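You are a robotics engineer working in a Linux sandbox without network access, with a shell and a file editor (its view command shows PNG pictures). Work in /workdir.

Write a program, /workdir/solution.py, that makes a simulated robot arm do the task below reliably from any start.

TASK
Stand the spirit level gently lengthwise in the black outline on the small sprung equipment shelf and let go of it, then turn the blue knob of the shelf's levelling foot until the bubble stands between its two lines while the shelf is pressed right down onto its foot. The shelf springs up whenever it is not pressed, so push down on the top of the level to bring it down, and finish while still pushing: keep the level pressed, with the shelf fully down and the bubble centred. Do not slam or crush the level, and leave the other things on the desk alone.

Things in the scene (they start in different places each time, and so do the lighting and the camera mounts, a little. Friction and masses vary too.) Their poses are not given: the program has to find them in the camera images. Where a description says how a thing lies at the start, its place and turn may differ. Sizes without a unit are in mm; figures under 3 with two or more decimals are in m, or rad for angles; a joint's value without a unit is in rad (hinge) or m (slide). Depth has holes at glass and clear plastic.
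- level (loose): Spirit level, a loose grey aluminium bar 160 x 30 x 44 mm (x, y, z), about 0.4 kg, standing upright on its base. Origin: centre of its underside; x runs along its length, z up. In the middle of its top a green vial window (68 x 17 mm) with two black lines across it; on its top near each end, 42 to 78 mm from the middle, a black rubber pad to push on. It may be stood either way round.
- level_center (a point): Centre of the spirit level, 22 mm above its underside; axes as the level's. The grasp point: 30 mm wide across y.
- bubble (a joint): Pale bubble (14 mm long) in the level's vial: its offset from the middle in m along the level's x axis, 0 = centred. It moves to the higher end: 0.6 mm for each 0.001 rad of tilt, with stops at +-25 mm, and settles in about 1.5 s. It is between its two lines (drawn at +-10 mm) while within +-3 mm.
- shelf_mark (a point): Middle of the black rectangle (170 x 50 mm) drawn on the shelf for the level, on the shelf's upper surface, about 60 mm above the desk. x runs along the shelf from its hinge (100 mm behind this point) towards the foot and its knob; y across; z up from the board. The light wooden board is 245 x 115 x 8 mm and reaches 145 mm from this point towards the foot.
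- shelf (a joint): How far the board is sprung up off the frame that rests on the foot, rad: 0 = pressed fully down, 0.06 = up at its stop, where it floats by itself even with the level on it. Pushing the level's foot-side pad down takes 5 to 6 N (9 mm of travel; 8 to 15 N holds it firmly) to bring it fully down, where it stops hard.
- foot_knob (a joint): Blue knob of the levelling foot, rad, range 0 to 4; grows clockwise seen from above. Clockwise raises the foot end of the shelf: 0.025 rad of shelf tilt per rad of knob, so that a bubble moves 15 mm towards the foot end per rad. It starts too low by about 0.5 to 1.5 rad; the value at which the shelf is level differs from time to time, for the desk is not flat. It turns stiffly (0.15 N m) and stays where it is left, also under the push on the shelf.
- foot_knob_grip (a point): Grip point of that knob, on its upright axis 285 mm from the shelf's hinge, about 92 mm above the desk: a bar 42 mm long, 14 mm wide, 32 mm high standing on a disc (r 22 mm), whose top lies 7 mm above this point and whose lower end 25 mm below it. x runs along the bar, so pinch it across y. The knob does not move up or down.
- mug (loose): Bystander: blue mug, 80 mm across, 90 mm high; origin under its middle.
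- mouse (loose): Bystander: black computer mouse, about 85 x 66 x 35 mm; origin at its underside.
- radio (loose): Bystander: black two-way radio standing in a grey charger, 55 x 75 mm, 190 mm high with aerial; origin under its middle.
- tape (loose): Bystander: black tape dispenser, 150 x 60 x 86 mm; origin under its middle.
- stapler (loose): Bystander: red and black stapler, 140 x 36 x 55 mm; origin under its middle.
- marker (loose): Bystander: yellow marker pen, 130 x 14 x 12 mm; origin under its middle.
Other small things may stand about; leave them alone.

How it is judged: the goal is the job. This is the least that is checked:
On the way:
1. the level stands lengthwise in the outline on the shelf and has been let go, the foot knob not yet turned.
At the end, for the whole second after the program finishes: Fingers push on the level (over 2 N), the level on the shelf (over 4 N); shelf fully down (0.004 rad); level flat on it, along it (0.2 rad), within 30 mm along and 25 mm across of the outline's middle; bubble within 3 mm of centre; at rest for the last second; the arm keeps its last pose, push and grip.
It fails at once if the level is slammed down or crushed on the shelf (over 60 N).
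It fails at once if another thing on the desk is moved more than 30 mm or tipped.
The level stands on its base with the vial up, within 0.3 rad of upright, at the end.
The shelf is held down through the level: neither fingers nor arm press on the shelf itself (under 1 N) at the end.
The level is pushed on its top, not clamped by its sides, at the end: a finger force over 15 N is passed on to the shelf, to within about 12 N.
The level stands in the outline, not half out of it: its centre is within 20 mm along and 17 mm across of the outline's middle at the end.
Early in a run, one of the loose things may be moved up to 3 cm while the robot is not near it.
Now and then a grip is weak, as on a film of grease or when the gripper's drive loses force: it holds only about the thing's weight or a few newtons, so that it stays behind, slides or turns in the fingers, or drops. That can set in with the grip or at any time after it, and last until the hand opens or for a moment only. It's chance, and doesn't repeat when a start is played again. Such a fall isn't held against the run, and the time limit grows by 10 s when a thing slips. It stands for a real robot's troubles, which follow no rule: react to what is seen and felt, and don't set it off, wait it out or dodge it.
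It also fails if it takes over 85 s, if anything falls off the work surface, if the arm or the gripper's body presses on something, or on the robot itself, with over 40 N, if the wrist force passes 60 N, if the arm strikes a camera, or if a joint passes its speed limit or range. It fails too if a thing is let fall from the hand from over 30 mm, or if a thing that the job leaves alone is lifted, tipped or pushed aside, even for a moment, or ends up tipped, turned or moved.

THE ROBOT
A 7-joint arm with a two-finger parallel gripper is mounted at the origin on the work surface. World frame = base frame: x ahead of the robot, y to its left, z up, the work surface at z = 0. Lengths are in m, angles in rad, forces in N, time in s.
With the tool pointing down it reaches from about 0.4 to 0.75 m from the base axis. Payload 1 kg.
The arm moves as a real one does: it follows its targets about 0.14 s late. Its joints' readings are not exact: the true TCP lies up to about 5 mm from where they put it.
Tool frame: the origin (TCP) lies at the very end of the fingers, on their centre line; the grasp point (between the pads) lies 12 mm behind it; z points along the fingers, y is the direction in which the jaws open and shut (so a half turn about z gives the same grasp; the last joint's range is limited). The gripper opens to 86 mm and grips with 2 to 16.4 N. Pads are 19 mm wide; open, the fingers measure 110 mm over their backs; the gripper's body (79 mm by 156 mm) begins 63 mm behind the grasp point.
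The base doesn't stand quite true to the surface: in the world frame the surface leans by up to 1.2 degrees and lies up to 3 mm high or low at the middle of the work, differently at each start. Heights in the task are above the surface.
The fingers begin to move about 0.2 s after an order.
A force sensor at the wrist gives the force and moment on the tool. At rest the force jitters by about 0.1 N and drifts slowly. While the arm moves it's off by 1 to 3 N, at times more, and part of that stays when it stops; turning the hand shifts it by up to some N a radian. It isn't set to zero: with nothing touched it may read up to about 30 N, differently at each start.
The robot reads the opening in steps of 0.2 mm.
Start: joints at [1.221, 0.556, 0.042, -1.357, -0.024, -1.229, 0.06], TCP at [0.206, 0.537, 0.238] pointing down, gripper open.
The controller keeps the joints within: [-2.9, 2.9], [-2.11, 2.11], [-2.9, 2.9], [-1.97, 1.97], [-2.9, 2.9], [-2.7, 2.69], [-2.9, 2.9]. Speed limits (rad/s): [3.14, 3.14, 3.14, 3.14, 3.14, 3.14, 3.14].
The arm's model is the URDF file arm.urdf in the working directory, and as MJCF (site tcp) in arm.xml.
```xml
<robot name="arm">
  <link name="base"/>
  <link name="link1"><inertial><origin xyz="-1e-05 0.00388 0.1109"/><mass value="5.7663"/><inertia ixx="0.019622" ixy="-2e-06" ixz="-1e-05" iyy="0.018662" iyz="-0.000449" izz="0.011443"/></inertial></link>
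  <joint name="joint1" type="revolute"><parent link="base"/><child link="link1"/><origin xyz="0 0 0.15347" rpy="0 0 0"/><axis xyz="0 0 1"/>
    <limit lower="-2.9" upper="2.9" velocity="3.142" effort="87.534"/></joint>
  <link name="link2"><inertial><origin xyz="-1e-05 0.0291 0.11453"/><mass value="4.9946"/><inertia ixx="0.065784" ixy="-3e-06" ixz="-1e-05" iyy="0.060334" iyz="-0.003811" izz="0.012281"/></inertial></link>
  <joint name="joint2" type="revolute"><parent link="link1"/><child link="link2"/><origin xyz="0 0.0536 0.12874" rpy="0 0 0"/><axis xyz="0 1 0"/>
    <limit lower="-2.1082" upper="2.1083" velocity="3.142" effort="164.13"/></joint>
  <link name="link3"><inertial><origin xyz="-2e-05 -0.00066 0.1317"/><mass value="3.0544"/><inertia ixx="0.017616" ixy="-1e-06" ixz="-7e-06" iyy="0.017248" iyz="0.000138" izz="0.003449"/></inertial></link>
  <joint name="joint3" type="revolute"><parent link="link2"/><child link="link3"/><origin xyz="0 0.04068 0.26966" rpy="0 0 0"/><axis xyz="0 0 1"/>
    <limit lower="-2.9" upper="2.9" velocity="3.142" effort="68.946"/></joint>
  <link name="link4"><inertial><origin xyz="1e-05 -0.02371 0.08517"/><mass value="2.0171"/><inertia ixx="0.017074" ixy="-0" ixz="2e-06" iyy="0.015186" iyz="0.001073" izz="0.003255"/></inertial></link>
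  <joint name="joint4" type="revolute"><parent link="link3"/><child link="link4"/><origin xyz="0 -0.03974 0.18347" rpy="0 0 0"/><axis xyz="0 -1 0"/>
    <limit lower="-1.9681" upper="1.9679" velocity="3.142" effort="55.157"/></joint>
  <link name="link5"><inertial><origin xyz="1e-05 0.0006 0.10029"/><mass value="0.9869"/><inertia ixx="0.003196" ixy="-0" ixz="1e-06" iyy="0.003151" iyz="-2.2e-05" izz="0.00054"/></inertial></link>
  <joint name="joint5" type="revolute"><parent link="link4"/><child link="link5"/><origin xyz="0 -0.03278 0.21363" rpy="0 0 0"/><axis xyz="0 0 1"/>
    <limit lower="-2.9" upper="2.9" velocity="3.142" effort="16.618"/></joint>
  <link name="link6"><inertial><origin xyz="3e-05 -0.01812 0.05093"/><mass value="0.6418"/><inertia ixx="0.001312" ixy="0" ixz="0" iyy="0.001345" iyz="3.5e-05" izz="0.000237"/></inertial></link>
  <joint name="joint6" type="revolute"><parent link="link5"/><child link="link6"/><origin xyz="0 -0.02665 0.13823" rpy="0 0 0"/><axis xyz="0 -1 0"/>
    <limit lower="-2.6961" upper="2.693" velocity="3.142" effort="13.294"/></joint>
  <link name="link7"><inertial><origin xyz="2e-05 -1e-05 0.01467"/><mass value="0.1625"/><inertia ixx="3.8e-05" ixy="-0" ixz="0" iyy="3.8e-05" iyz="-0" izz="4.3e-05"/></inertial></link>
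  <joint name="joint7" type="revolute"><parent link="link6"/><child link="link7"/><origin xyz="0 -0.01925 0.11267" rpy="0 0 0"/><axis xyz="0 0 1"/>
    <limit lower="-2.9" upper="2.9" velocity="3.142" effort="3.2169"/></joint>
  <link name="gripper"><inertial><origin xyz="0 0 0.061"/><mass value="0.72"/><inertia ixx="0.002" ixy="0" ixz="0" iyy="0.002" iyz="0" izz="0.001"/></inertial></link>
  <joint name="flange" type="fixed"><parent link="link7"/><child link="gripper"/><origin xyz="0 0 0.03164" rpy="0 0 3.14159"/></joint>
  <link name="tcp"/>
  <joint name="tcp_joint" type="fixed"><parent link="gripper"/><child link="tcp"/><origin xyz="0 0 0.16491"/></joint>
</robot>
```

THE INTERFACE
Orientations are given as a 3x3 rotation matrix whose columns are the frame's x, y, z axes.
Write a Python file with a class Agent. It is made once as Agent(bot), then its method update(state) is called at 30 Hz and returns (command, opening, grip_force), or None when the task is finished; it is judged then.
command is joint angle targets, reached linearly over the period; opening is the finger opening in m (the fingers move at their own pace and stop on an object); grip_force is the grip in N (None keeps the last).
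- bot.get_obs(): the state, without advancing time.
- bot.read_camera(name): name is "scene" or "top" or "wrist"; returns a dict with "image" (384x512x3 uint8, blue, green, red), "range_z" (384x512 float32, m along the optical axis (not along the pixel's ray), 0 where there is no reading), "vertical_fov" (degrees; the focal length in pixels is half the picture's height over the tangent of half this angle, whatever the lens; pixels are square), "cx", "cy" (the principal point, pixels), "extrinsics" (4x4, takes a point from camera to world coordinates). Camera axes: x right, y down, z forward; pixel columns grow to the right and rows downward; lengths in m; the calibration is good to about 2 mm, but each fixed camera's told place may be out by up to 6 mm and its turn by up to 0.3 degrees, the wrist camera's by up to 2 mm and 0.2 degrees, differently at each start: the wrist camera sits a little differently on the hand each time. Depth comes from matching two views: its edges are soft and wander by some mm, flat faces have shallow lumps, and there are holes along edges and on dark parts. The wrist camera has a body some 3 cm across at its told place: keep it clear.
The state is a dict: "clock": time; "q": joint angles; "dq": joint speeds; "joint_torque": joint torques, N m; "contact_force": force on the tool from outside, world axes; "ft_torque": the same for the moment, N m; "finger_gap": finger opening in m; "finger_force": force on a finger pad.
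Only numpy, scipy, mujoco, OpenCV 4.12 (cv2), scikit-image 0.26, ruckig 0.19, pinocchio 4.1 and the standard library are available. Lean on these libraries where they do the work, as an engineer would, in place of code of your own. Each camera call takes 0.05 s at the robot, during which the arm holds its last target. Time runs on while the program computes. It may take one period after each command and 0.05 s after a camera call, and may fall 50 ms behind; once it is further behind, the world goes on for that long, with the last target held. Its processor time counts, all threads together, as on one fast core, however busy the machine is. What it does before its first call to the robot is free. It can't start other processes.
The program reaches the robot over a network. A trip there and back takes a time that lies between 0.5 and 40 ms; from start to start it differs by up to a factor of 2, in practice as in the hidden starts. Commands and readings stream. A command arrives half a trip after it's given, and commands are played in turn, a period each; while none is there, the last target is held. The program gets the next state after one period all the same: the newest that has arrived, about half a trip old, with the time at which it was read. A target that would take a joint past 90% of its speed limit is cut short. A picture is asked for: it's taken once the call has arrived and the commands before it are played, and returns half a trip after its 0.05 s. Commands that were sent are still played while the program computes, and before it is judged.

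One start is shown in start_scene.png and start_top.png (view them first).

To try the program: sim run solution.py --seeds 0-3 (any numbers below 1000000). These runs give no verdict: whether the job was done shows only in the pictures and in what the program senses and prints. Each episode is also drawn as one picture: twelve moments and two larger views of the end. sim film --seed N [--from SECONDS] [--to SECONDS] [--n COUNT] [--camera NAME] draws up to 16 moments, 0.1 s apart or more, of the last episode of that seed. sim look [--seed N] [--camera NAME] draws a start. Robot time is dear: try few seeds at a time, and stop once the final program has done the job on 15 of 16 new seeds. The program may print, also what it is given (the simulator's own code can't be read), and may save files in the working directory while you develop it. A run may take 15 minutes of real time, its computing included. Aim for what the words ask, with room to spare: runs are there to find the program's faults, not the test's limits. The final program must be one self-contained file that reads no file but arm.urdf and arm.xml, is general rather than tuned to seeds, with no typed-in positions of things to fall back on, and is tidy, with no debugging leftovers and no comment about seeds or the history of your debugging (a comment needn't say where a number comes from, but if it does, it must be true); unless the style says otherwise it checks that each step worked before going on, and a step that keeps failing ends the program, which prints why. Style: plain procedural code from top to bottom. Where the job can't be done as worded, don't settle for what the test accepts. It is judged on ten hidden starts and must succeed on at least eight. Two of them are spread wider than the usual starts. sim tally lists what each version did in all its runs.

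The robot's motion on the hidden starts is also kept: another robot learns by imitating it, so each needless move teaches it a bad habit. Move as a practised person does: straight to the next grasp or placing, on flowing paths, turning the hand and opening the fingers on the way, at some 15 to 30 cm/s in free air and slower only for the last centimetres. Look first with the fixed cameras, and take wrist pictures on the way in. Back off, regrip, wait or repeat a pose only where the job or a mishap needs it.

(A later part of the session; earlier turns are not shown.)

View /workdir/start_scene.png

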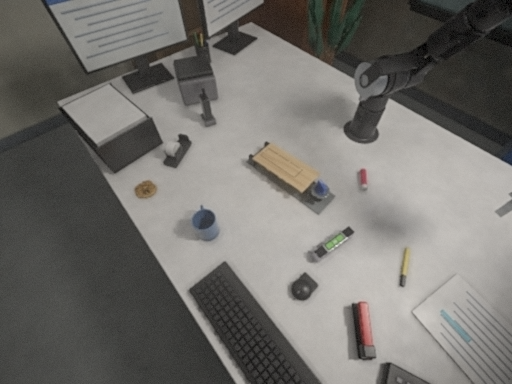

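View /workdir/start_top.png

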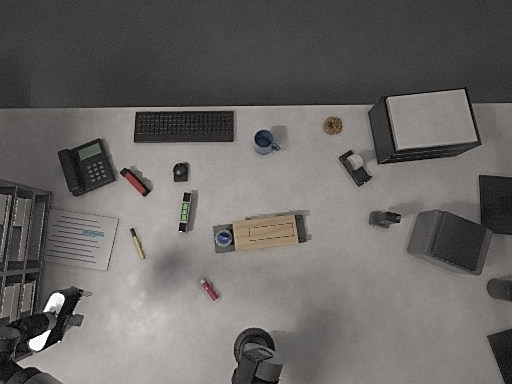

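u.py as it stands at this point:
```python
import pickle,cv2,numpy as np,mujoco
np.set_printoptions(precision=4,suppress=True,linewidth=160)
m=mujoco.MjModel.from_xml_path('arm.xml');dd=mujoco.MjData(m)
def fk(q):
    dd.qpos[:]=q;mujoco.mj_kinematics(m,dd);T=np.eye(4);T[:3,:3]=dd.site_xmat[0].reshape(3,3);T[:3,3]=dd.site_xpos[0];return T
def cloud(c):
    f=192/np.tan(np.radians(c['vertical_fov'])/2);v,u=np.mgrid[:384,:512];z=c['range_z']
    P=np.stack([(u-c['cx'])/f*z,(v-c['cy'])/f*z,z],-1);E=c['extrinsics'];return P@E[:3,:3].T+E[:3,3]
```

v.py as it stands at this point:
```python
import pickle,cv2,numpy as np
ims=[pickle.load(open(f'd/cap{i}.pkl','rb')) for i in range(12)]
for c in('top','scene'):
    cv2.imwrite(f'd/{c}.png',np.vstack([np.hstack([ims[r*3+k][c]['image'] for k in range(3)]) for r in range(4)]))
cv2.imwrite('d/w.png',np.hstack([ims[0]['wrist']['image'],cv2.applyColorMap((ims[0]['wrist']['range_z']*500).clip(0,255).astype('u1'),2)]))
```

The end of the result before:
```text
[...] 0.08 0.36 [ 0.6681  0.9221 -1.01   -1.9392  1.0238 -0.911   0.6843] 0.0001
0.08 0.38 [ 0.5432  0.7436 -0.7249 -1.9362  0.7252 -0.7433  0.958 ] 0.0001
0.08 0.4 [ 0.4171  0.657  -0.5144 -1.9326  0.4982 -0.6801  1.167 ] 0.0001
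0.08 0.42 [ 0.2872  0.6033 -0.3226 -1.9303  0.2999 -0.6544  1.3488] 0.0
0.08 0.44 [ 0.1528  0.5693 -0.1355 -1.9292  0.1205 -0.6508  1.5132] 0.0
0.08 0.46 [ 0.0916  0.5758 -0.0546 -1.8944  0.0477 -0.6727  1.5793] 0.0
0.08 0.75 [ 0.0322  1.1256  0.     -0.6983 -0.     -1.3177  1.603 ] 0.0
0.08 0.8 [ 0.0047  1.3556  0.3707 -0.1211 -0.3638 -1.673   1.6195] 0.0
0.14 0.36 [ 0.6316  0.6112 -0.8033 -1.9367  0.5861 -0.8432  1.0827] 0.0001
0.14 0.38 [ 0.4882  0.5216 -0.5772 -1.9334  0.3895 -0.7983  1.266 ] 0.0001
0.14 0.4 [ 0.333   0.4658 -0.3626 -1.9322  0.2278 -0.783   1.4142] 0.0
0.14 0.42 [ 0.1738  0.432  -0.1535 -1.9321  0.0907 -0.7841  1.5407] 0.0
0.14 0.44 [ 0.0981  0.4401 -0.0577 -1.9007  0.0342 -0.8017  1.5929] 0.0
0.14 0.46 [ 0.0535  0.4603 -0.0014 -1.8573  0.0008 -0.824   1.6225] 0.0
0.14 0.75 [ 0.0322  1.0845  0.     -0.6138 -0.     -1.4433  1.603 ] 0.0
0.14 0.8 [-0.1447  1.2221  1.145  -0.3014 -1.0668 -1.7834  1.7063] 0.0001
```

```bash
cd /workdir; cat > solution.py <<'E'
"""Stand the spirit level on the sprung shelf, level the shelf with its foot knob, and hold it pressed down.

A pose is the vector (x, y, z, yaw, up_x, up_y): a place, a heading, and the horizontal part of the up direction.
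For the hand, "up" points from the fingertips to the wrist and the heading points to the wrist camera.
The steps of the job are generators: each `yield` hands one command to the robot.
"""
from types import SimpleNamespace

import cv2
import mujoco
import numpy as np
import ruckig
from scipy import ndimage
from scipy.spatial.transform import Rotation

DT = 1 / 30
JOINT_LIMITS = np.array([2.9, 2.11, 2.9, 1.97, 2.9, 2.69, 2.9]) - 0.02
FAST, NEAR, SLOW = 0.27, 0.15, 0.035        # m/s: free air, close to things, last centimetre
TURN_RATE = 1.8                             # rad/s
FULL_GRIP = 16.4
TRIES = 4

LEVEL_WIDTH, LEVEL_HEIGHT = 0.030, 0.044
GRASP_DEPTH = 0.035                         # fingertips below the level's top
PAD_OFFSET = 0.060                          # middle of the level to the middle of a rubber pad
BOARD_WIDTH, MARK_TO_EDGE, MARK_TO_KNOB = 0.115, 0.145, 0.185
KNOB_TOP, KNOB_DEPTH, BAR_WIDTH = 0.099, 0.019, 0.014
CARRY_CLEARANCE = 0.122                     # underside of the carried level above the desk
BUBBLE_PER_RAD = 0.015
BUBBLE_TOLERANCE = 0.0015
PUSH_FORCE = 11.5


class Failure(Exception):
    """A step did not work."""


# ---------------------------------------------------------------- poses

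def frame(pose):
    """4x4 matrix of a pose: x along the heading, z up."""
    up = np.array([pose[4], pose[5], np.sqrt(1 - pose[4] ** 2 - pose[5] ** 2)])
    y = np.cross(up, [np.cos(pose[3]), np.sin(pose[3]), 0])
    y /= np.linalg.norm(y)
    matrix = np.eye(4)
    matrix[:3] = np.column_stack([np.cross(y, up), y, up, pose[:3]])
    return matrix


def pose_of(matrix, near_yaw):
    """Pose of a 4x4 matrix, with its yaw within half a turn of near_yaw."""
    yaw = nearest(np.arctan2(matrix[1, 0], matrix[0, 0]), near_yaw, 2 * np.pi)
    return np.array([*matrix[:3, 3], yaw, *matrix[:2, 2]])


def nearest(angle, near, period):
    """The angle, changed by whole periods to lie closest to `near`."""
    return angle + period * np.round((near - angle) / period)


def shifted(pose, x=0.0, y=0.0, z=0.0):
    """The pose moved along its own axes."""
    return np.r_[pose[:3] + frame(pose)[:3, :3] @ [x, y, z], pose[3:]]


def local(pose, points):
    """World points in the axes of a pose."""
    return (points - pose[:3]) @ frame(pose)[:3, :3]


def plane_height(plane, points):
    """z of the plane z = ax + by + c at the x, y of the points."""
    return points[..., :2] @ plane[:2] + plane[2]


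def pose_on_plane(plane, xy, yaw):
    return np.array([*xy, plane_height(plane, xy), yaw, *(-plane[:2] / np.sqrt(1 + plane[:2] @ plane[:2]))])


def at_height(pose, desk, height):
    """The pose moved up or down to a height above the desk."""
    return np.r_[pose[:2], plane_height(desk, pose) + height, pose[3:]]


# ---------------------------------------------------------------- seeing

def take_picture(arm, camera):
    """A picture with the world point of each pixel."""
    shot = arm.bot.read_camera(camera)
    depth, extrinsics = shot["range_z"], np.asarray(shot["extrinsics"])
    rows, cols = depth.shape
    focal = rows / 2 / np.tan(np.radians(shot["vertical_fov"]) / 2)
    intrinsics = np.array([[focal, 0, shot["cx"]], [0, focal, shot["cy"]], [0, 0, 1]])
    scaled = cv2.merge([depth * np.arange(cols, dtype=np.float32),
                        depth * np.arange(rows, dtype=np.float32)[:, None], depth])
    unproject = np.column_stack([extrinsics[:3, :3] @ np.linalg.inv(intrinsics), extrinsics[:3, 3]])
    return SimpleNamespace(image=shot["image"], valid=depth > 0, points=cv2.transform(scaled, unproject),
                           unproject=unproject, project=intrinsics @ np.linalg.inv(extrinsics)[:3])


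def tints(image):
    """How green and how warm (red against blue) each pixel is, whatever its brightness."""
    blue, green, red = cv2.split(cv2.GaussianBlur(image, (3, 3), 0.6).astype(np.float32))
    total = blue + green + red + 20
    return (green - np.maximum(blue, red)) / total, (red - blue) / total


def heights(picture, plane):
    """Height of each pixel above a plane; NaN where there is no depth."""
    above = cv2.transform(picture.points, np.array([[-plane[0], -plane[1], 1, -plane[2]]]))
    return np.where(picture.valid, above, np.float32(np.nan))


def within(picture, centre, radius):
    """Pixels that lie within a horizontal distance of a place."""
    return np.hypot(picture.points[..., 0] - float(centre[0]), picture.points[..., 1] - float(centre[1])) < radius


def largest_blob(mask, what, min_pixels):
    count, labels, stats, _ = cv2.connectedComponentsWithStats(mask.astype(np.uint8))
    if count < 2 or stats[1:, cv2.CC_STAT_AREA].max() < min_pixels:
        raise Failure(f"cannot see {what}")
    return labels == 1 + stats[1:, cv2.CC_STAT_AREA].argmax()


def fit_plane(points):
    """Plane z = ax + by + c through the bulk of the points."""
    points = points[::1 + len(points) // 2000].astype(float)
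    design = np.column_stack([points[:, :2], np.ones(len(points))])
    error = np.abs(points[:, 2] - np.median(points[:, 2]))
    for _ in range(5):
        keep = error <= 3 * np.median(error)
        plane = np.linalg.lstsq(design[keep], points[keep, 2], rcond=None)[0]
        error = np.abs(design @ plane - points[:, 2])
    return plane


def outline_on_plane(picture, mask, plane):
    """Convex outline of a blob, cast on a plane along the pixels' rays (depth is unsure at edges); x, y only."""
    hull = cv2.convexHull(cv2.findNonZero(mask.astype(np.uint8)))[:, 0]
    eye = picture.unproject[:, 3]
    rays = np.column_stack([hull, np.ones(len(hull))]) @ picture.unproject[:, :3].T
    reach = (plane_height(plane, eye) - eye[2]) / (rays[:, 2] - rays[:, :2] @ plane[:2])
    return eye[:2] + reach[:, None] * rays[:, :2]


def fit_rectangle(xy):
    """Centre, direction of the long side, length and width of the least rectangle around points."""
    centre, (a, b), degrees = cv2.minAreaRect((xy * 1000).astype(np.float32))
    return np.array(centre) / 1000, np.radians(degrees + (90 if b > a else 0)), max(a, b) / 1000, min(a, b) / 1000


def work_area(picture):
    x, y = picture.points[..., 0], picture.points[..., 1]
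    return picture.valid & (x > 0.15) & (np.hypot(x, y) < 0.85)


def find_desk(picture):
    return fit_plane(picture.points[work_area(picture) & (np.abs(picture.points[..., 2]) < 0.025)])


def find_level_roughly(picture):
    """Pose of the middle of the level's top from a fixed camera: the bar of even height that bears the green vial."""
    desk = find_desk(picture)
    height = heights(picture, desk)
    green, _ = tints(picture.image)
    vial = work_area(picture) & (green > 0.025) & (height > 0.035) & (height < 0.13)
    vial &= largest_blob(cv2.dilate(vial.astype(np.uint8), np.ones((5, 5))), "the level's vial facing up", 80)
    middle, top = np.median(picture.points[vial], axis=0), np.median(height[vial])
    bar = largest_blob((np.abs(height - top) < 0.009) & within(picture, middle, 0.09), "the level", 100)
    xy = picture.points[bar][:, :2]
    direction = np.linalg.eigh(np.cov(xy.T))[1][:, 1]
    return pose_on_plane(desk + [0, 0, top], xy.mean(axis=0).astype(float), np.arctan2(direction[1], direction[0]))


def find_level(picture, guess, radius=0.1):
    """Pose of the middle of the level's top from the wrist camera, headed like the guess."""
    green, _ = tints(picture.image)
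    close = within(picture, guess, radius) & (np.abs(picture.points[..., 2] - guess[2]) < 0.04)
    vial = ((green > 0.025) & close & picture.valid).astype(np.uint8)
    vial = cv2.morphologyEx(vial, cv2.MORPH_OPEN, np.ones((3, 3)))
    vial = vial & largest_blob(cv2.dilate(vial, np.ones((15, 15))), "the level's vial facing up", 1500)
    plane = fit_plane(picture.points[vial > 0])
    centre, yaw, length, width = fit_rectangle(outline_on_plane(picture, vial, plane))
    if abs(length - 0.068) > 0.008 or abs(width - 0.017) > 0.006:
        raise Failure(f"the vial is not seen whole ({length * 1000:.0f} x {width * 1000:.0f} mm)")
    return pose_on_plane(plane, centre, nearest(yaw, guess[3], np.pi))


def board_outline(picture, desk, region):
    """Plane and outline of the wooden board, as far as it is seen."""
    height = heights(picture, desk)
    _, warm = tints(picture.image)
    wood = region & (warm > 0.055) & (height > 0.04) & (height < 0.09)
    if wood.sum() < 400:
        raise Failure("cannot see the shelf")
    plane = fit_plane(picture.points[wood])
    wood = (wood & (np.abs(heights(picture, plane)) < 0.005)).astype(np.uint8)
    wood = cv2.morphologyEx(cv2.morphologyEx(wood, cv2.MORPH_CLOSE, np.ones((3, 3))), cv2.MORPH_OPEN, np.ones((3, 3)))
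    return plane, wood


def find_mark_roughly(picture, desk):
    """Pose of the shelf's mark from a fixed camera, headed for the hinge: away from the end that has the knob."""
    plane, wood = board_outline(picture, desk, work_area(picture))
    centre, yaw, length, width = fit_rectangle(outline_on_plane(picture, largest_blob(wood, "the shelf", 400), plane))
    if abs(length - 0.245) > 0.025 or abs(width - BOARD_WIDTH) > 0.02:
        raise Failure("the shelf is not seen whole")
    raised = heights(picture, desk) > 0.05
    marks = [shifted(pose_on_plane(plane, centre, heading), x=MARK_TO_EDGE - 0.245 / 2) for heading in (yaw, yaw + np.pi)]
    return max(marks, key=lambda mark: np.sum(raised & within(picture, shifted(mark, x=-MARK_TO_KNOB), 0.025)))


def find_mark(picture, desk, guess):
    """Pose of the shelf's mark from the wrist camera, by the board's long edges and the edge at its foot end."""
    plane, wood = board_outline(picture, desk, within(picture, guess, 0.19))
    outline = outline_on_plane(picture, wood, plane)
    yaws = guess[3] + np.linspace(-0.08, 0.08, 81)
    yaw = yaws[np.ptp(outline @ [-np.sin(yaws), np.cos(yaws)], axis=0).argmin()]
    axes = np.array([[np.cos(yaw), -np.sin(yaw)], [np.sin(yaw), np.cos(yaw)]])
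    low, high = (outline @ axes).min(axis=0), (outline @ axes).max(axis=0)
    mark = pose_on_plane(plane, axes @ [low[0] + MARK_TO_EDGE, (low[1] + high[1]) / 2], yaw)
    if abs(high[1] - low[1] - BOARD_WIDTH) > 0.006 or np.linalg.norm(mark[:2] - guess[:2]) > 0.025:
        raise Failure("the shelf's edges are not seen clearly")
    return mark


def find_knob(picture, desk, guess):
    """Pose of the middle of the top of the knob's bar, headed along the bar like the guess."""
    height = heights(picture, desk)
    _, warm = tints(picture.image)
    bar = within(picture, guess, 0.036) & (np.abs(height - KNOB_TOP) < 0.012) & (warm < -0.03)
    bar = largest_blob(bar, "the knob", 8)
    top = np.percentile(height[bar], 70)
    xy = picture.points[bar & (height > top - 0.005)][:, :2].astype(float)
    direction = np.linalg.eigh(np.cov(xy.T))[1][:, 1]
    yaw = nearest(np.arctan2(direction[1], direction[0]), guess[3], np.pi)
    return pose_on_plane(desk + [0, 0, top], xy.mean(axis=0), yaw)


def read_bubble(picture, level):
    """Offset of the bubble from the middle of its two lines, along the heading of the level's pose."""
    step = 0.00025
    along = np.arange(-128, 129) * step
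    to_image = picture.project @ frame(level)[:, [0, 1, 3]] @ [[step, 0, along[0]], [0, step, -10 * step], [0, 0, 1]]
    strip = cv2.warpPerspective(picture.image, to_image, (len(along), 21), flags=cv2.INTER_LINEAR | cv2.WARP_INVERSE_MAP)
    blue, green, _ = strip.mean(axis=0).T
    dark = ndimage.gaussian_filter1d(ndimage.grey_closing(green, 15) - green, 2)
    lines = [np.where(np.abs(along - side) < 0.004, dark, 0).argmax() for side in (-0.01, 0.01)]
    pale = ndimage.grey_closing(blue, 15)
    centre = ndimage.uniform_filter1d(pale, 57).argmax()
    return along[centre] - along[lines].mean()


# ---------------------------------------------------------------- moving

def make_arm(bot):
    model = mujoco.MjModel.from_xml_path("arm.xml")
    return SimpleNamespace(bot=bot, model=model, data=mujoco.MjData(model), state=None, joints=None,
                           pose=None, goal=None, strokes=[], opening=0.086, grip=FULL_GRIP)


def hand_frame(arm, joints):
    """Frame of the hand at the TCP, with z pointing from the fingertips to the wrist."""
    arm.data.qpos[:] = joints
    mujoco.mj_kinematics(arm.model, arm.data)
    matrix = np.eye(4)
    matrix[:3] = np.column_stack([arm.data.site_xmat[0].reshape(3, 3) * [1, -1, -1], arm.data.site_xpos[0]])
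    return matrix


def hand_pose(arm):
    """Where the joints' readings put the hand."""
    return pose_of(hand_frame(arm, arm.state["q"]), arm.pose[3])


def solve_joints(arm, pose):
    """Joints for a pose. Near the base the elbow swings aside, which keeps joint 4 off its limit."""
    target, joints = frame(pose), arm.joints.copy()
    swing = -np.clip(7.5 * (0.49 - np.hypot(*pose[:2])), 0, 1.2)
    joints[2] += 0.12 * (swing - joints[2])
    free = [0, 1, 3, 4, 5, 6]
    jacobian = np.zeros((6, 7))
    for _ in range(4):
        now = hand_frame(arm, joints)
        error = np.r_[target[:3, 3] - now[:3, 3], Rotation.from_matrix(target[:3, :3] @ now[:3, :3].T).as_rotvec()]
        mujoco.mj_comPos(arm.model, arm.data)
        mujoco.mj_jacSite(arm.model, arm.data, jacobian[:3], jacobian[3:], 0)
        part = jacobian[:, free]
        joints[free] += np.linalg.solve(part.T @ part + 1e-4 * np.eye(6), part.T @ error)
        joints = np.clip(joints, -JOINT_LIMITS, JOINT_LIMITS)
    return joints


def head_for(arm, goal, speed, turn_rate=TURN_RATE):
    """Start a smooth straight stroke from the last goal to a new one. Strokes that overlap in time add up,
    which rounds the corners of the path and lets a picture correct a move that is under way."""
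    change = goal - arm.goal
    distance, turn = np.linalg.norm(change[:3]), max(abs(change[3]), 3 * np.linalg.norm(change[4:]))
    request = ruckig.InputParameter(1)
    request.target_position = [1.0]
    request.max_velocity = [1 / max(distance / speed, turn / turn_rate, 0.05)]
    request.max_acceleration = [1 / max(distance / 0.9, turn / 6.0, 0.01)]
    request.max_jerk = [7 * request.max_acceleration[0]]
    profile = ruckig.Trajectory(1)
    ruckig.Ruckig(1).calculate(request, profile)
    arm.strokes.append(SimpleNamespace(change=change, profile=profile, time=0.0))
    arm.goal = goal.copy()


def time_left(arm):
    return max((stroke.profile.duration - stroke.time for stroke in arm.strokes), default=0.0)


def halt(arm):
    """Drop the rest of the strokes."""
    arm.strokes, arm.goal = [], arm.pose.copy()


def tick(arm):
    """Send one command along the strokes."""
    for stroke in arm.strokes:
        stroke.time += DT
    arm.strokes = [stroke for stroke in arm.strokes if stroke.time < stroke.profile.duration]
    arm.pose = arm.goal - sum((1 - stroke.profile.at_time(stroke.time)[0][0]) * stroke.change for stroke in arm.strokes)
    arm.joints = solve_joints(arm, arm.pose)
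    yield arm.joints, arm.opening, arm.grip


def play(arm, lead=0.0, stop=None):
    """Follow the strokes until `lead` seconds before their end. True if `stop` cut this short."""
    while time_left(arm) > lead:
        yield from tick(arm)
        if stop and stop():
            return True
    return False


def move(arm, goal, speed, lead=0.0, stop=None):
    head_for(arm, goal, speed)
    return (yield from play(arm, lead, stop))


def wait(arm, seconds, stop=None):
    for _ in range(round(seconds / DT)):
        yield from tick(arm)
        if stop and stop():
            return True
    return False


def lift_force(arm):
    return arm.state["contact_force"][2]


def pinch(arm, width):
    """Shut the fingers. True if they come to rest on something of the given width."""
    arm.opening, arm.grip = 0.0, FULL_GRIP
    yield from play(arm)
    yield from wait(arm, 1.5, lambda: arm.state["finger_force"] > 10 or arm.state["finger_gap"] < width / 2)
    return abs(arm.state["finger_gap"] - width) < 0.004


def let_go(arm, width, opening):
    arm.opening = opening
    yield from wait(arm, 1.0, lambda: arm.state["finger_gap"] > width + 0.005)


# ---------------------------------------------------------------- the steps of the job

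def pick_level(arm, scene, level):
    """Grasp the level at its middle, turned so that the hand has no more to turn than it must."""
    level = level.copy()
    level[3] = nearest(level[3], (arm.goal[3] + scene.mark[3]) / 2, np.pi)
    arm.opening = 0.062
    yield from move(arm, shifted(level, x=-0.015, z=0.085), FAST, lead=0.15)
    level = find_level(take_picture(arm, "wrist"), level)
    level[4:] = scene.up
    head_for(arm, shifted(level, z=0.085), NEAR)
    yield from play(arm, lead=0.45)
    yield from move(arm, shifted(level, z=-GRASP_DEPTH), NEAR, lead=0.15)
    if not (yield from pinch(arm, LEVEL_WIDTH)):
        raise Failure("the fingers missed the level")


def place_level(arm, scene):
    carry_height = CARRY_CLEARANCE + LEVEL_HEIGHT - GRASP_DEPTH
    yield from move(arm, at_height(arm.goal, scene.desk, carry_height), FAST, lead=0.35)
    above = at_height(scene.mark, scene.desk, carry_height)
    head_for(arm, above, FAST)
    while local(scene.mark, hand_pose(arm)[:3])[0] < -0.13:
        yield from tick(arm)
    picture = take_picture(arm, "wrist")
    scene.mark = find_mark(picture, scene.desk, scene.mark)
    yield from play(arm, lead=0.3)
    yield from move(arm, shifted(scene.mark, z=0.03), NEAR, lead=0.05)
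    picture = take_picture(arm, "wrist")
    hand = hand_pose(arm)
    level = find_level(picture, shifted(hand, z=GRASP_DEPTH))
    print("in hand", local(hand, level[:3]), level[3:] - hand[3:])
    grasp = np.linalg.inv(frame(level)) @ frame(hand)
    rest = pose_of(frame(shifted(scene.mark, z=LEVEL_HEIGHT)) @ grasp, hand[3])
    rest[4:] = scene.mark[4:]
    free = lift_force(arm)
    yield from move(arm, shifted(rest, z=-0.005), SLOW, stop=lambda: lift_force(arm) > free + 5)
    halt(arm)
    yield from let_go(arm, LEVEL_WIDTH, 0.05)
    yield from move(arm, shifted(arm.goal, z=GRASP_DEPTH + 0.02), NEAR, lead=0.2)
    scene.level = shifted(scene.mark, z=LEVEL_HEIGHT)


def press_level(arm, scene):
    arm.opening = 0.0
    yield from move(arm, shifted(scene.level, x=-PAD_OFFSET, z=0.022), FAST)
    picture = take_picture(arm, "wrist")
    scene.level = find_level(picture, scene.level)
    print("level on mark", local(scene.mark, scene.level[:3]), scene.level[3:] - scene.mark[3:])
    yield from wait(arm, 1.0, lambda: arm.state["finger_gap"] < 0.004)
    free = lift_force(arm)
    pad = shifted(scene.level, x=-PAD_OFFSET)
    pad[4:] = scene.up
    yield from move(arm, pad, SLOW, lead=0.1)
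    yield from move(arm, shifted(pad, x=-0.005, z=-0.018), 0.006, stop=lambda: lift_force(arm) > free + 9)
    halt(arm)
    for _ in range(6):
        yield from wait(arm, 0.3)
        picture = take_picture(arm, "wrist")
        level = find_level(picture, scene.level)
        offset = read_bubble(picture, level)
        print("bubble", offset, lift_force(arm) - free, level[4:])
    return offset


def turn_knob(arm, scene, angle):
    """Turn the knob clockwise by an angle."""
    knob = scene.knob.copy()
    knob[:2] = shifted(scene.mark, x=-MARK_TO_KNOB)[:2]
    knob[3] = nearest(knob[3], max(scene.mark[3] + angle / 2, -2.5 + angle + np.pi / 2), np.pi)
    yield from move(arm, shifted(arm.goal, z=0.035), NEAR, lead=0.2)
    arm.opening = 0.04
    yield from move(arm, shifted(knob, z=0.04), FAST, lead=0.1)
    seen = find_knob(take_picture(arm, "wrist"), scene.desk, knob)
    print("knob", seen - knob)
    knob = seen
    yield from move(arm, shifted(knob, z=0.04), NEAR, lead=0.35)
    yield from move(arm, shifted(knob, z=-KNOB_DEPTH), NEAR, lead=0.15)
    if not (yield from pinch(arm, BAR_WIDTH)):
        raise Failure("the fingers missed the knob")
    head_for(arm, arm.goal - [0, 0, 0, angle, 0, 0], NEAR, turn_rate=1.0)
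    yield from play(arm)
    yield from let_go(arm, BAR_WIDTH, 0.035)
    knob[3] -= angle
    scene.knob = knob
    yield from move(arm, shifted(knob, z=0.04), NEAR, lead=0.2)
    print("knob after", find_knob(take_picture(arm, "wrist"), scene.desk, knob) - knob)


def job(arm):
    arm.joints = np.array(arm.state["q"], dtype=float)
    arm.pose = pose_of(hand_frame(arm, arm.joints), 0.0)
    arm.goal = arm.pose.copy()
    picture = take_picture(arm, "top")
    desk = find_desk(picture)
    mark = find_mark_roughly(picture, desk)
    mark[3] = nearest(mark[3], 0.0, 2 * np.pi)
    scene = SimpleNamespace(desk=desk, up=pose_on_plane(desk, np.zeros(2), 0)[4:], mark=mark,
                            knob=find_knob(picture, desk, shifted(mark, x=-MARK_TO_KNOB)))
    yield from pick_level(arm, scene, find_level_roughly(picture))
    yield from place_level(arm, scene)
    for _ in range(2):
        offset = yield from press_level(arm, scene)
        if abs(offset) < BUBBLE_TOLERANCE:
            return
        yield from turn_knob(arm, scene, offset / BUBBLE_PER_RAD)


class Agent:
    def __init__(self, bot):
        self.arm = make_arm(bot)
        self.steps = job(self.arm)

    def update(self, state):
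        self.arm.state = state
        try:
            return next(self.steps, None)
        except Failure as failure:
            print(f"Stopped: {failure}")
            return None
E
cat > tail.py <<'E'

import pickle, time as _t, traceback
np.set_printoptions(precision=4, suppress=True, linewidth=160)
_A = Agent
class _Bot:
    def __init__(s, bot, log): s.bot, s.log = bot, log
    def get_obs(s): return s.bot.get_obs()
    def read_camera(s, n):
        d = s.bot.read_camera(n); s.log['pics'].append((len(s.log['st']), n, d)); return d
class Agent(_A):
    def __init__(s, bot):
        s.log = dict(pics=[], st=[], cmd=[]); super().__init__(_Bot(bot, s.log))
    def update(s, st):
        s.log['st'].append(st)
        try: r = super().update(st)
        except Exception: print(traceback.format_exc()); r = None
        s.log['cmd'].append((r, s.arm.pose.copy()))
        if r is None:
            n = int(abs(s.log['pics'][0][2]['extrinsics'][0, 3]) * 1e7)
            pickle.dump(s.log, open(f'd/run{n}.pkl', 'wb')); print('file', n)
        return r
E
cat > go.sh <<'E'
cat ${2:-solution.py} tail.py > dev.py; sim run dev.py --seeds $1 > d/log; grep -v '  file ' d/log
python3 - <<'P'
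import re,os
for b in open('d/log').read().split('seed ')[1:]:
    s=re.match(r'(\d+):',b);n=re.search(r'file (\d+)',b)
    if s and n and os.path.exists(f'd/run{n[1]}.pkl'): os.rename(f'd/run{n[1]}.pkl',f'd/seed{s[1]}.pkl')
P
E
cat > t1.py <<'E'
from u import *
import solution as S,time
from types import SimpleNamespace as N
for i in range(12):
  D=pickle.load(open(f'd/cap{i}.pkl','rb'))
  for c in('top','scene'):
    t=time.process_time()
    p=S.take_picture(N(bot=N(read_camera=lambda n:D[n])),c);desk=S.find_desk(p)
    try:
        mk=S.find_mark_roughly(p,desk);g=S.shifted(mk,x=-.185);k=S.find_knob(p,desk,g)
        print(i,c[0],mk,S.find_level_roughly(p)[:4],(k-g)[:4],round(time.process_time()-t,3))
    except S.Failure as e: print(i,c,e)
E
python3 t1.py
```

```text
0 t [ 0.5453 -0.0385  0.0697  4.4679 -0.0112 -0.0077] [0.464  0.3524 0.0538 2.5674] [-0.0008 -0.0003  0.0327 -0.5353] 0.124
0 scene the shelf is not seen whole
1 t [ 0.6447 -0.0576  0.0579  4.9414  0.0226 -0.0318] [0.5316 0.314  0.0413 1.4498] [ 0.0015  0.0037  0.0307 -0.4678] 0.099
1 s [ 0.6487 -0.0631  0.0583  4.9368  0.0125 -0.032 ] [0.5396 0.3097 0.042  1.4402] [ 0.0024  0.0053  0.0295 -0.4633] 0.099
2 t [ 0.4753 -0.2253  0.0624  4.5045  0.0126 -0.0037] [0.5332 0.2716 0.049  2.4723] [-0.0009 -0.0017  0.0371 -0.38  ] 0.1
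2 s [ 0.4681 -0.2153  0.0562  4.531   0.0331 -0.0068] [0.5266 0.2787 0.0436 2.4827] [ 0.0059 -0.0023  0.0356 -0.5654] 0.099
3 t [ 0.5125 -0.0808  0.059   4.7708  0.0358 -0.0035] [0.4677 0.3179 0.0387 1.485 ] [ 0.001   0.004   0.0354 -0.7079] 0.096
3 s [ 0.5125 -0.0732  0.0591  4.7697  0.0439  0.    ] [0.4683 0.3305 0.0382 1.4907] [ 0.0022  0.0026  0.034  -0.5168] 0.095
4 t [ 0.5534 -0.1894  0.0627  4.5027 -0.0005 -0.0342] [0.5412 0.2044 0.0392 2.1806] [-0.0002  0.0016  0.0258 -0.6572] 0.098
4 s [ 0.5548 -0.1879  0.0695  4.5129  0.0036 -0.039 ] [0.5424 0.2076 0.0482 2.216 ] [ 0.006   0.0046  0.0262 -0.7187] 0.1
5 t [ 0.6535 -0.0807  0.0571  4.5976 -0.0038 -0.056 ] [0.4974 0.2137 0.0413 1.0959] [-0.0007  0.0007  0.027  -0.3975] 0.1
5 s [ 0.6536 -0.074   0.0646  4.5831 -0.0082  0.0042] [0.5004 0.215  0.0473 1.1074] [-0.0027 -0.0039  0.0369 -0.2779] 0.1
6 t [ 0.6253 -0.1437  0.0681  4.6501  0.0166 -0.0312] [0.4124 0.383  0.0503 2.0366] [ 0.0007 -0.0001  0.0274 -0.5277] 0.101
6 s [ 0.6325 -0.1388  0.0656  4.6568  0.0129 -0.0328] [0.4179 0.3933 0.0504 2.0236] [ 0.0015  0.0022  0.0296 -0.5344] 0.099
7 t [ 0.623  -0.1706  0.0664  4.5725 -0.0354 -0.0056] [0.4498 0.4062 0.0524 1.5184] [-0.0029 -0.0011  0.0359 -0.6269] 0.098
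7 s [ 0.6183 -0.1627  0.066   4.5746 -0.0454  0.0039] [0.4521 0.4159 0.0533 1.4937] [ 0.0032 -0.0025  0.0368 -0.6856] 0.1
8 t [ 0.5214 -0.0659  0.0634  4.8472  0.0216 -0.0344] [ 0.5603  0.39    0.0432 -2.5012] [-0.0032  0.0002  0.0274 -0.3049] 0.108
8 s [ 0.5263 -0.06    0.0632  4.8774  0.0083 -0.0259] [ 0.5712  0.398   0.0403 -2.5041] [ 0.0035  0.0037  0.0295 -0.2162] 0.116
9 t [ 0.6224 -0.1079  0.0625  4.8352  0.022  -0.0239] [ 0.5665  0.2319  0.0399 -3.1091] [-0.0007 -0.0015  0.0282 -0.3126] 0.098
9 s [ 0.6133 -0.1074  0.0614  4.8521  0.0218 -0.0297] [ 0.5612  0.2353  0.0412 -3.1126] [ 0.0004  0.0062  0.0291 -0.3299] 0.1
10 t [ 0.58   -0.1236  0.0657  4.5348  0.0055  0.0074] [ 0.437   0.167   0.0502 -3.004 ] [-0.0024  0.0002  0.0368 -0.4402] 0.1
10 scene the shelf is not seen whole
11 t [ 0.5669 -0.1513  0.0618  4.4899 -0.011  -0.0343] [0.3905 0.3237 0.0379 1.9893] [ 0.0001  0.002   0.0274 -0.611 ] 0.1
11 s [ 0.5692 -0.1522  0.0628  4.4789 -0.0147 -0.0351] [0.3958 0.3243 0.0374 1.9982] [ 0.0036  0.0068  0.0271 -0.7   ] 0.097
```

```bash
cd /workdir; python3 - <<'E'
s=open('solution.py').read()
s=s.replace('''    if wood.sum() < 400:
        raise Failure("cannot see the shelf")
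    plane = fit_plane(picture.points[wood])
''','''    plane = fit_plane(picture.points[largest_blob(wood, "the shelf", 400)])
''').replace("DT = 1 / 30\n","cv2.setNumThreads(1)\n\nDT = 1 / 30\n")
open('solution.py','w').write(s)
E
OMP_NUM_THREADS=1 python3 t1.py | cut -c1-150; bash go.sh 0-0; ls pics
```

```text
0 t [ 0.5456 -0.0401  0.0692  4.4737 -0.0037 -0.0548] [0.464  0.3524 0.0538 2.5674] [-0.0001  0.0012  0.0251 -0.5412] 0.077
0 s [ 0.5331 -0.0427  0.0711  4.4711 -0.0095 -0.0499] [0.4571 0.3529 0.0565 2.5597] [ 0.0041  0.0053  0.0279 -0.6442] 0.066
1 t [ 0.6444 -0.0575  0.058   4.9436  0.0208 -0.0325] [0.5316 0.314  0.0413 1.4498] [ 0.0023  0.0038  0.0306 -0.4701] 0.063
1 s [ 0.6488 -0.0631  0.0584  4.9367  0.0132 -0.032 ] [0.5396 0.3097 0.042  1.4402] [ 0.0023  0.0053  0.0294 -0.4632] 0.063
2 t [ 0.474  -0.2287  0.0618  4.4878 -0.0148 -0.0499] [0.5332 0.2716 0.049  2.4723] [-0.0026  0.0026  0.0283 -0.3634] 0.065
2 s [ 0.4646 -0.2223  0.0549  4.5031 -0.0155 -0.053 ] [0.5266 0.2787 0.0436 2.4827] [ 0.0044  0.006   0.0269 -0.5374] 0.062
3 t [ 0.5111 -0.0806  0.0589  4.7394 -0.0137 -0.0346] [0.4677 0.3179 0.0387 1.485 ] [-0.0032  0.0036  0.0302 -0.6765] 0.062
3 s [ 0.5111 -0.0764  0.0585  4.7437 -0.0218 -0.0339] [0.4683 0.3305 0.0382 1.4907] [-0.001   0.0057  0.0289 -0.4908] 0.063
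4 t [ 0.5534 -0.1894  0.0627  4.5028 -0.0009 -0.0343] [0.5412 0.2044 0.0392 2.1806] [-0.0002  0.0016  0.0257 -0.6572] 0.063
4 s [ 0.5548 -0.1879  0.0696  4.5129  0.0039 -0.0388] [0.5424 0.2076 0.0482 2.216 ] [ 0.006   0.0046  0.0263 -0.7187] 0.062
5 t [ 0.6535 -0.0807  0.0571  4.5977 -0.0044 -0.0563] [0.4974 0.2137 0.0413 1.0959] [-0.0006  0.0007  0.0269 -0.3976] 0.061
5 s [ 0.6539 -0.0821  0.0635  4.5963  0.007  -0.0545] [0.5004 0.215  0.0473 1.1074] [-0.0007  0.0041  0.0276 -0.2911] 0.061
6 t [ 0.6253 -0.1437  0.0681  4.65    0.0161 -0.031 ] [0.4124 0.383  0.0503 2.0366] [ 0.0007 -0.0001  0.0274 -0.5276] 0.063
6 s [ 0.6325 -0.1388  0.0656  4.6568  0.0129 -0.0327] [0.4179 0.3933 0.0504 2.0236] [ 0.0015  0.0022  0.0296 -0.5345] 0.068
7 t [ 0.6226 -0.1725  0.0657  4.5865 -0.0215 -0.0556] [0.4498 0.4062 0.0524 1.5184] [ 0.0001  0.0007  0.0277 -0.6408] 0.068
7 s [ 0.619  -0.1694  0.0648  4.5745 -0.0193 -0.0524] [0.4521 0.4159 0.0533 1.4937] [ 0.0027  0.0045  0.0283 -0.6855] 0.067
8 t [ 0.5214 -0.0659  0.0634  4.8472  0.0214 -0.0343] [ 0.5603  0.39    0.0432 -2.5012] [-0.0031  0.0002  0.0274 -0.305 ] 0.066
8 s [ 0.5263 -0.06    0.0632  4.8776  0.0095 -0.0253] [ 0.5712  0.398   0.0403 -2.5041] [ 0.0035  0.0037  0.0296 -0.2164] 0.067
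9 t [ 0.6223 -0.1079  0.0626  4.8351  0.0226 -0.0234] [ 0.5665  0.2319  0.0399 -3.1091] [-0.0007 -0.0016  0.0282 -0.3125] 0.066
9 s [ 0.6133 -0.1075  0.0614  4.8519  0.0208 -0.0304] [ 0.5612  0.2353  0.0412 -3.1126] [ 0.0004  0.0062  0.029  -0.3297] 0.063
10 t [ 0.5782 -0.1265  0.0651  4.5256  0.0104 -0.0553] [ 0.437   0.167   0.0502 -3.004 ] [-0.0025  0.0036  0.0263 -0.4311] 0.064
10 s [ 0.5801 -0.1174  0.0654  4.5429  0.007  -0.0525] [ 0.4394  0.1753  0.0492 -2.9884] [ 0.0034  0.0037  0.0256 -0.5815] 0.063
11 t [ 0.5669 -0.1513  0.0619  4.4899 -0.0121 -0.0342] [0.3905 0.3237 0.0379 1.9893] [ 0.0001  0.002   0.0273 -0.611 ] 0.065
11 s [ 0.5693 -0.1521  0.0629  4.4779 -0.0131 -0.0352] [0.3958 0.3243 0.0374 1.9982] [ 0.0033  0.0068  0.0271 -0.6989] 0.063
seed 0: ran (31.4 s)
  peaks (forces smoothed over 0.04 s; joint_speed as a share of its limit): {'wrist_N': 11.71, 'joint_speed': 0.53}
  printed:
    in hand [ 0.001  -0.0007  0.0324] [ 0.001   0.0089 -0.0009]
    level on mark [-0.0005  0.0021  0.0432] [-0.003   0.0019  0.0006]
    bubble 0.009625000000000002 11.029782075893845 [0.0092 0.0124]
    bubble 0.012 11.392588119668073 [0.0074 0.0106]
    bubble 0.012 11.470459385950537 [0.0103 0.0103]
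    bubble 0.012125 11.333926304370841 [0.0113 0.0114]
    bubble 0.012125 11.380778563779494 [0.0135 0.0097]
    bubble 0.011875 11.595896841625933 [0.0091 0.0116]
    knob [-0.0018  0.0016 -0.0036  0.024   0.      0.    ]
    knob after [ 0.0007 -0.001   0.      0.0123  0.      0.    ]
    level on mark [ 0.0013 -0.0007  0.0452] [ 0.0349 -0.008  -0.0149]
    bubble -0.0032500000000000003 11.414188932241867 [ 0.0014 -0.0067]
    bubble -0.0015 11.204413737912272 [ 0.0048 -0.009 ]
    bubble -0.00125 11.381661036667293 [ 0.0022 -0.0053]
    bubble -0.0015 11.48453379637036 [-0.0011 -0.0065]
    bubble -0.0015 11.451587225949737 [ 0.0055 -0.0072]
    bubble -0.0015 11.37696113649692 [ 0.0067 -0.0079]
    knob [-0.0016  0.0002 -0.      0.0011  0.      0.    ]
    knob after [0.0005 0.0005 0.     0.0051 0.     0.    ]
seed 0 drawn, picture: /workdir/pics/film_25_0.png
1 run
film_25_0.png
```

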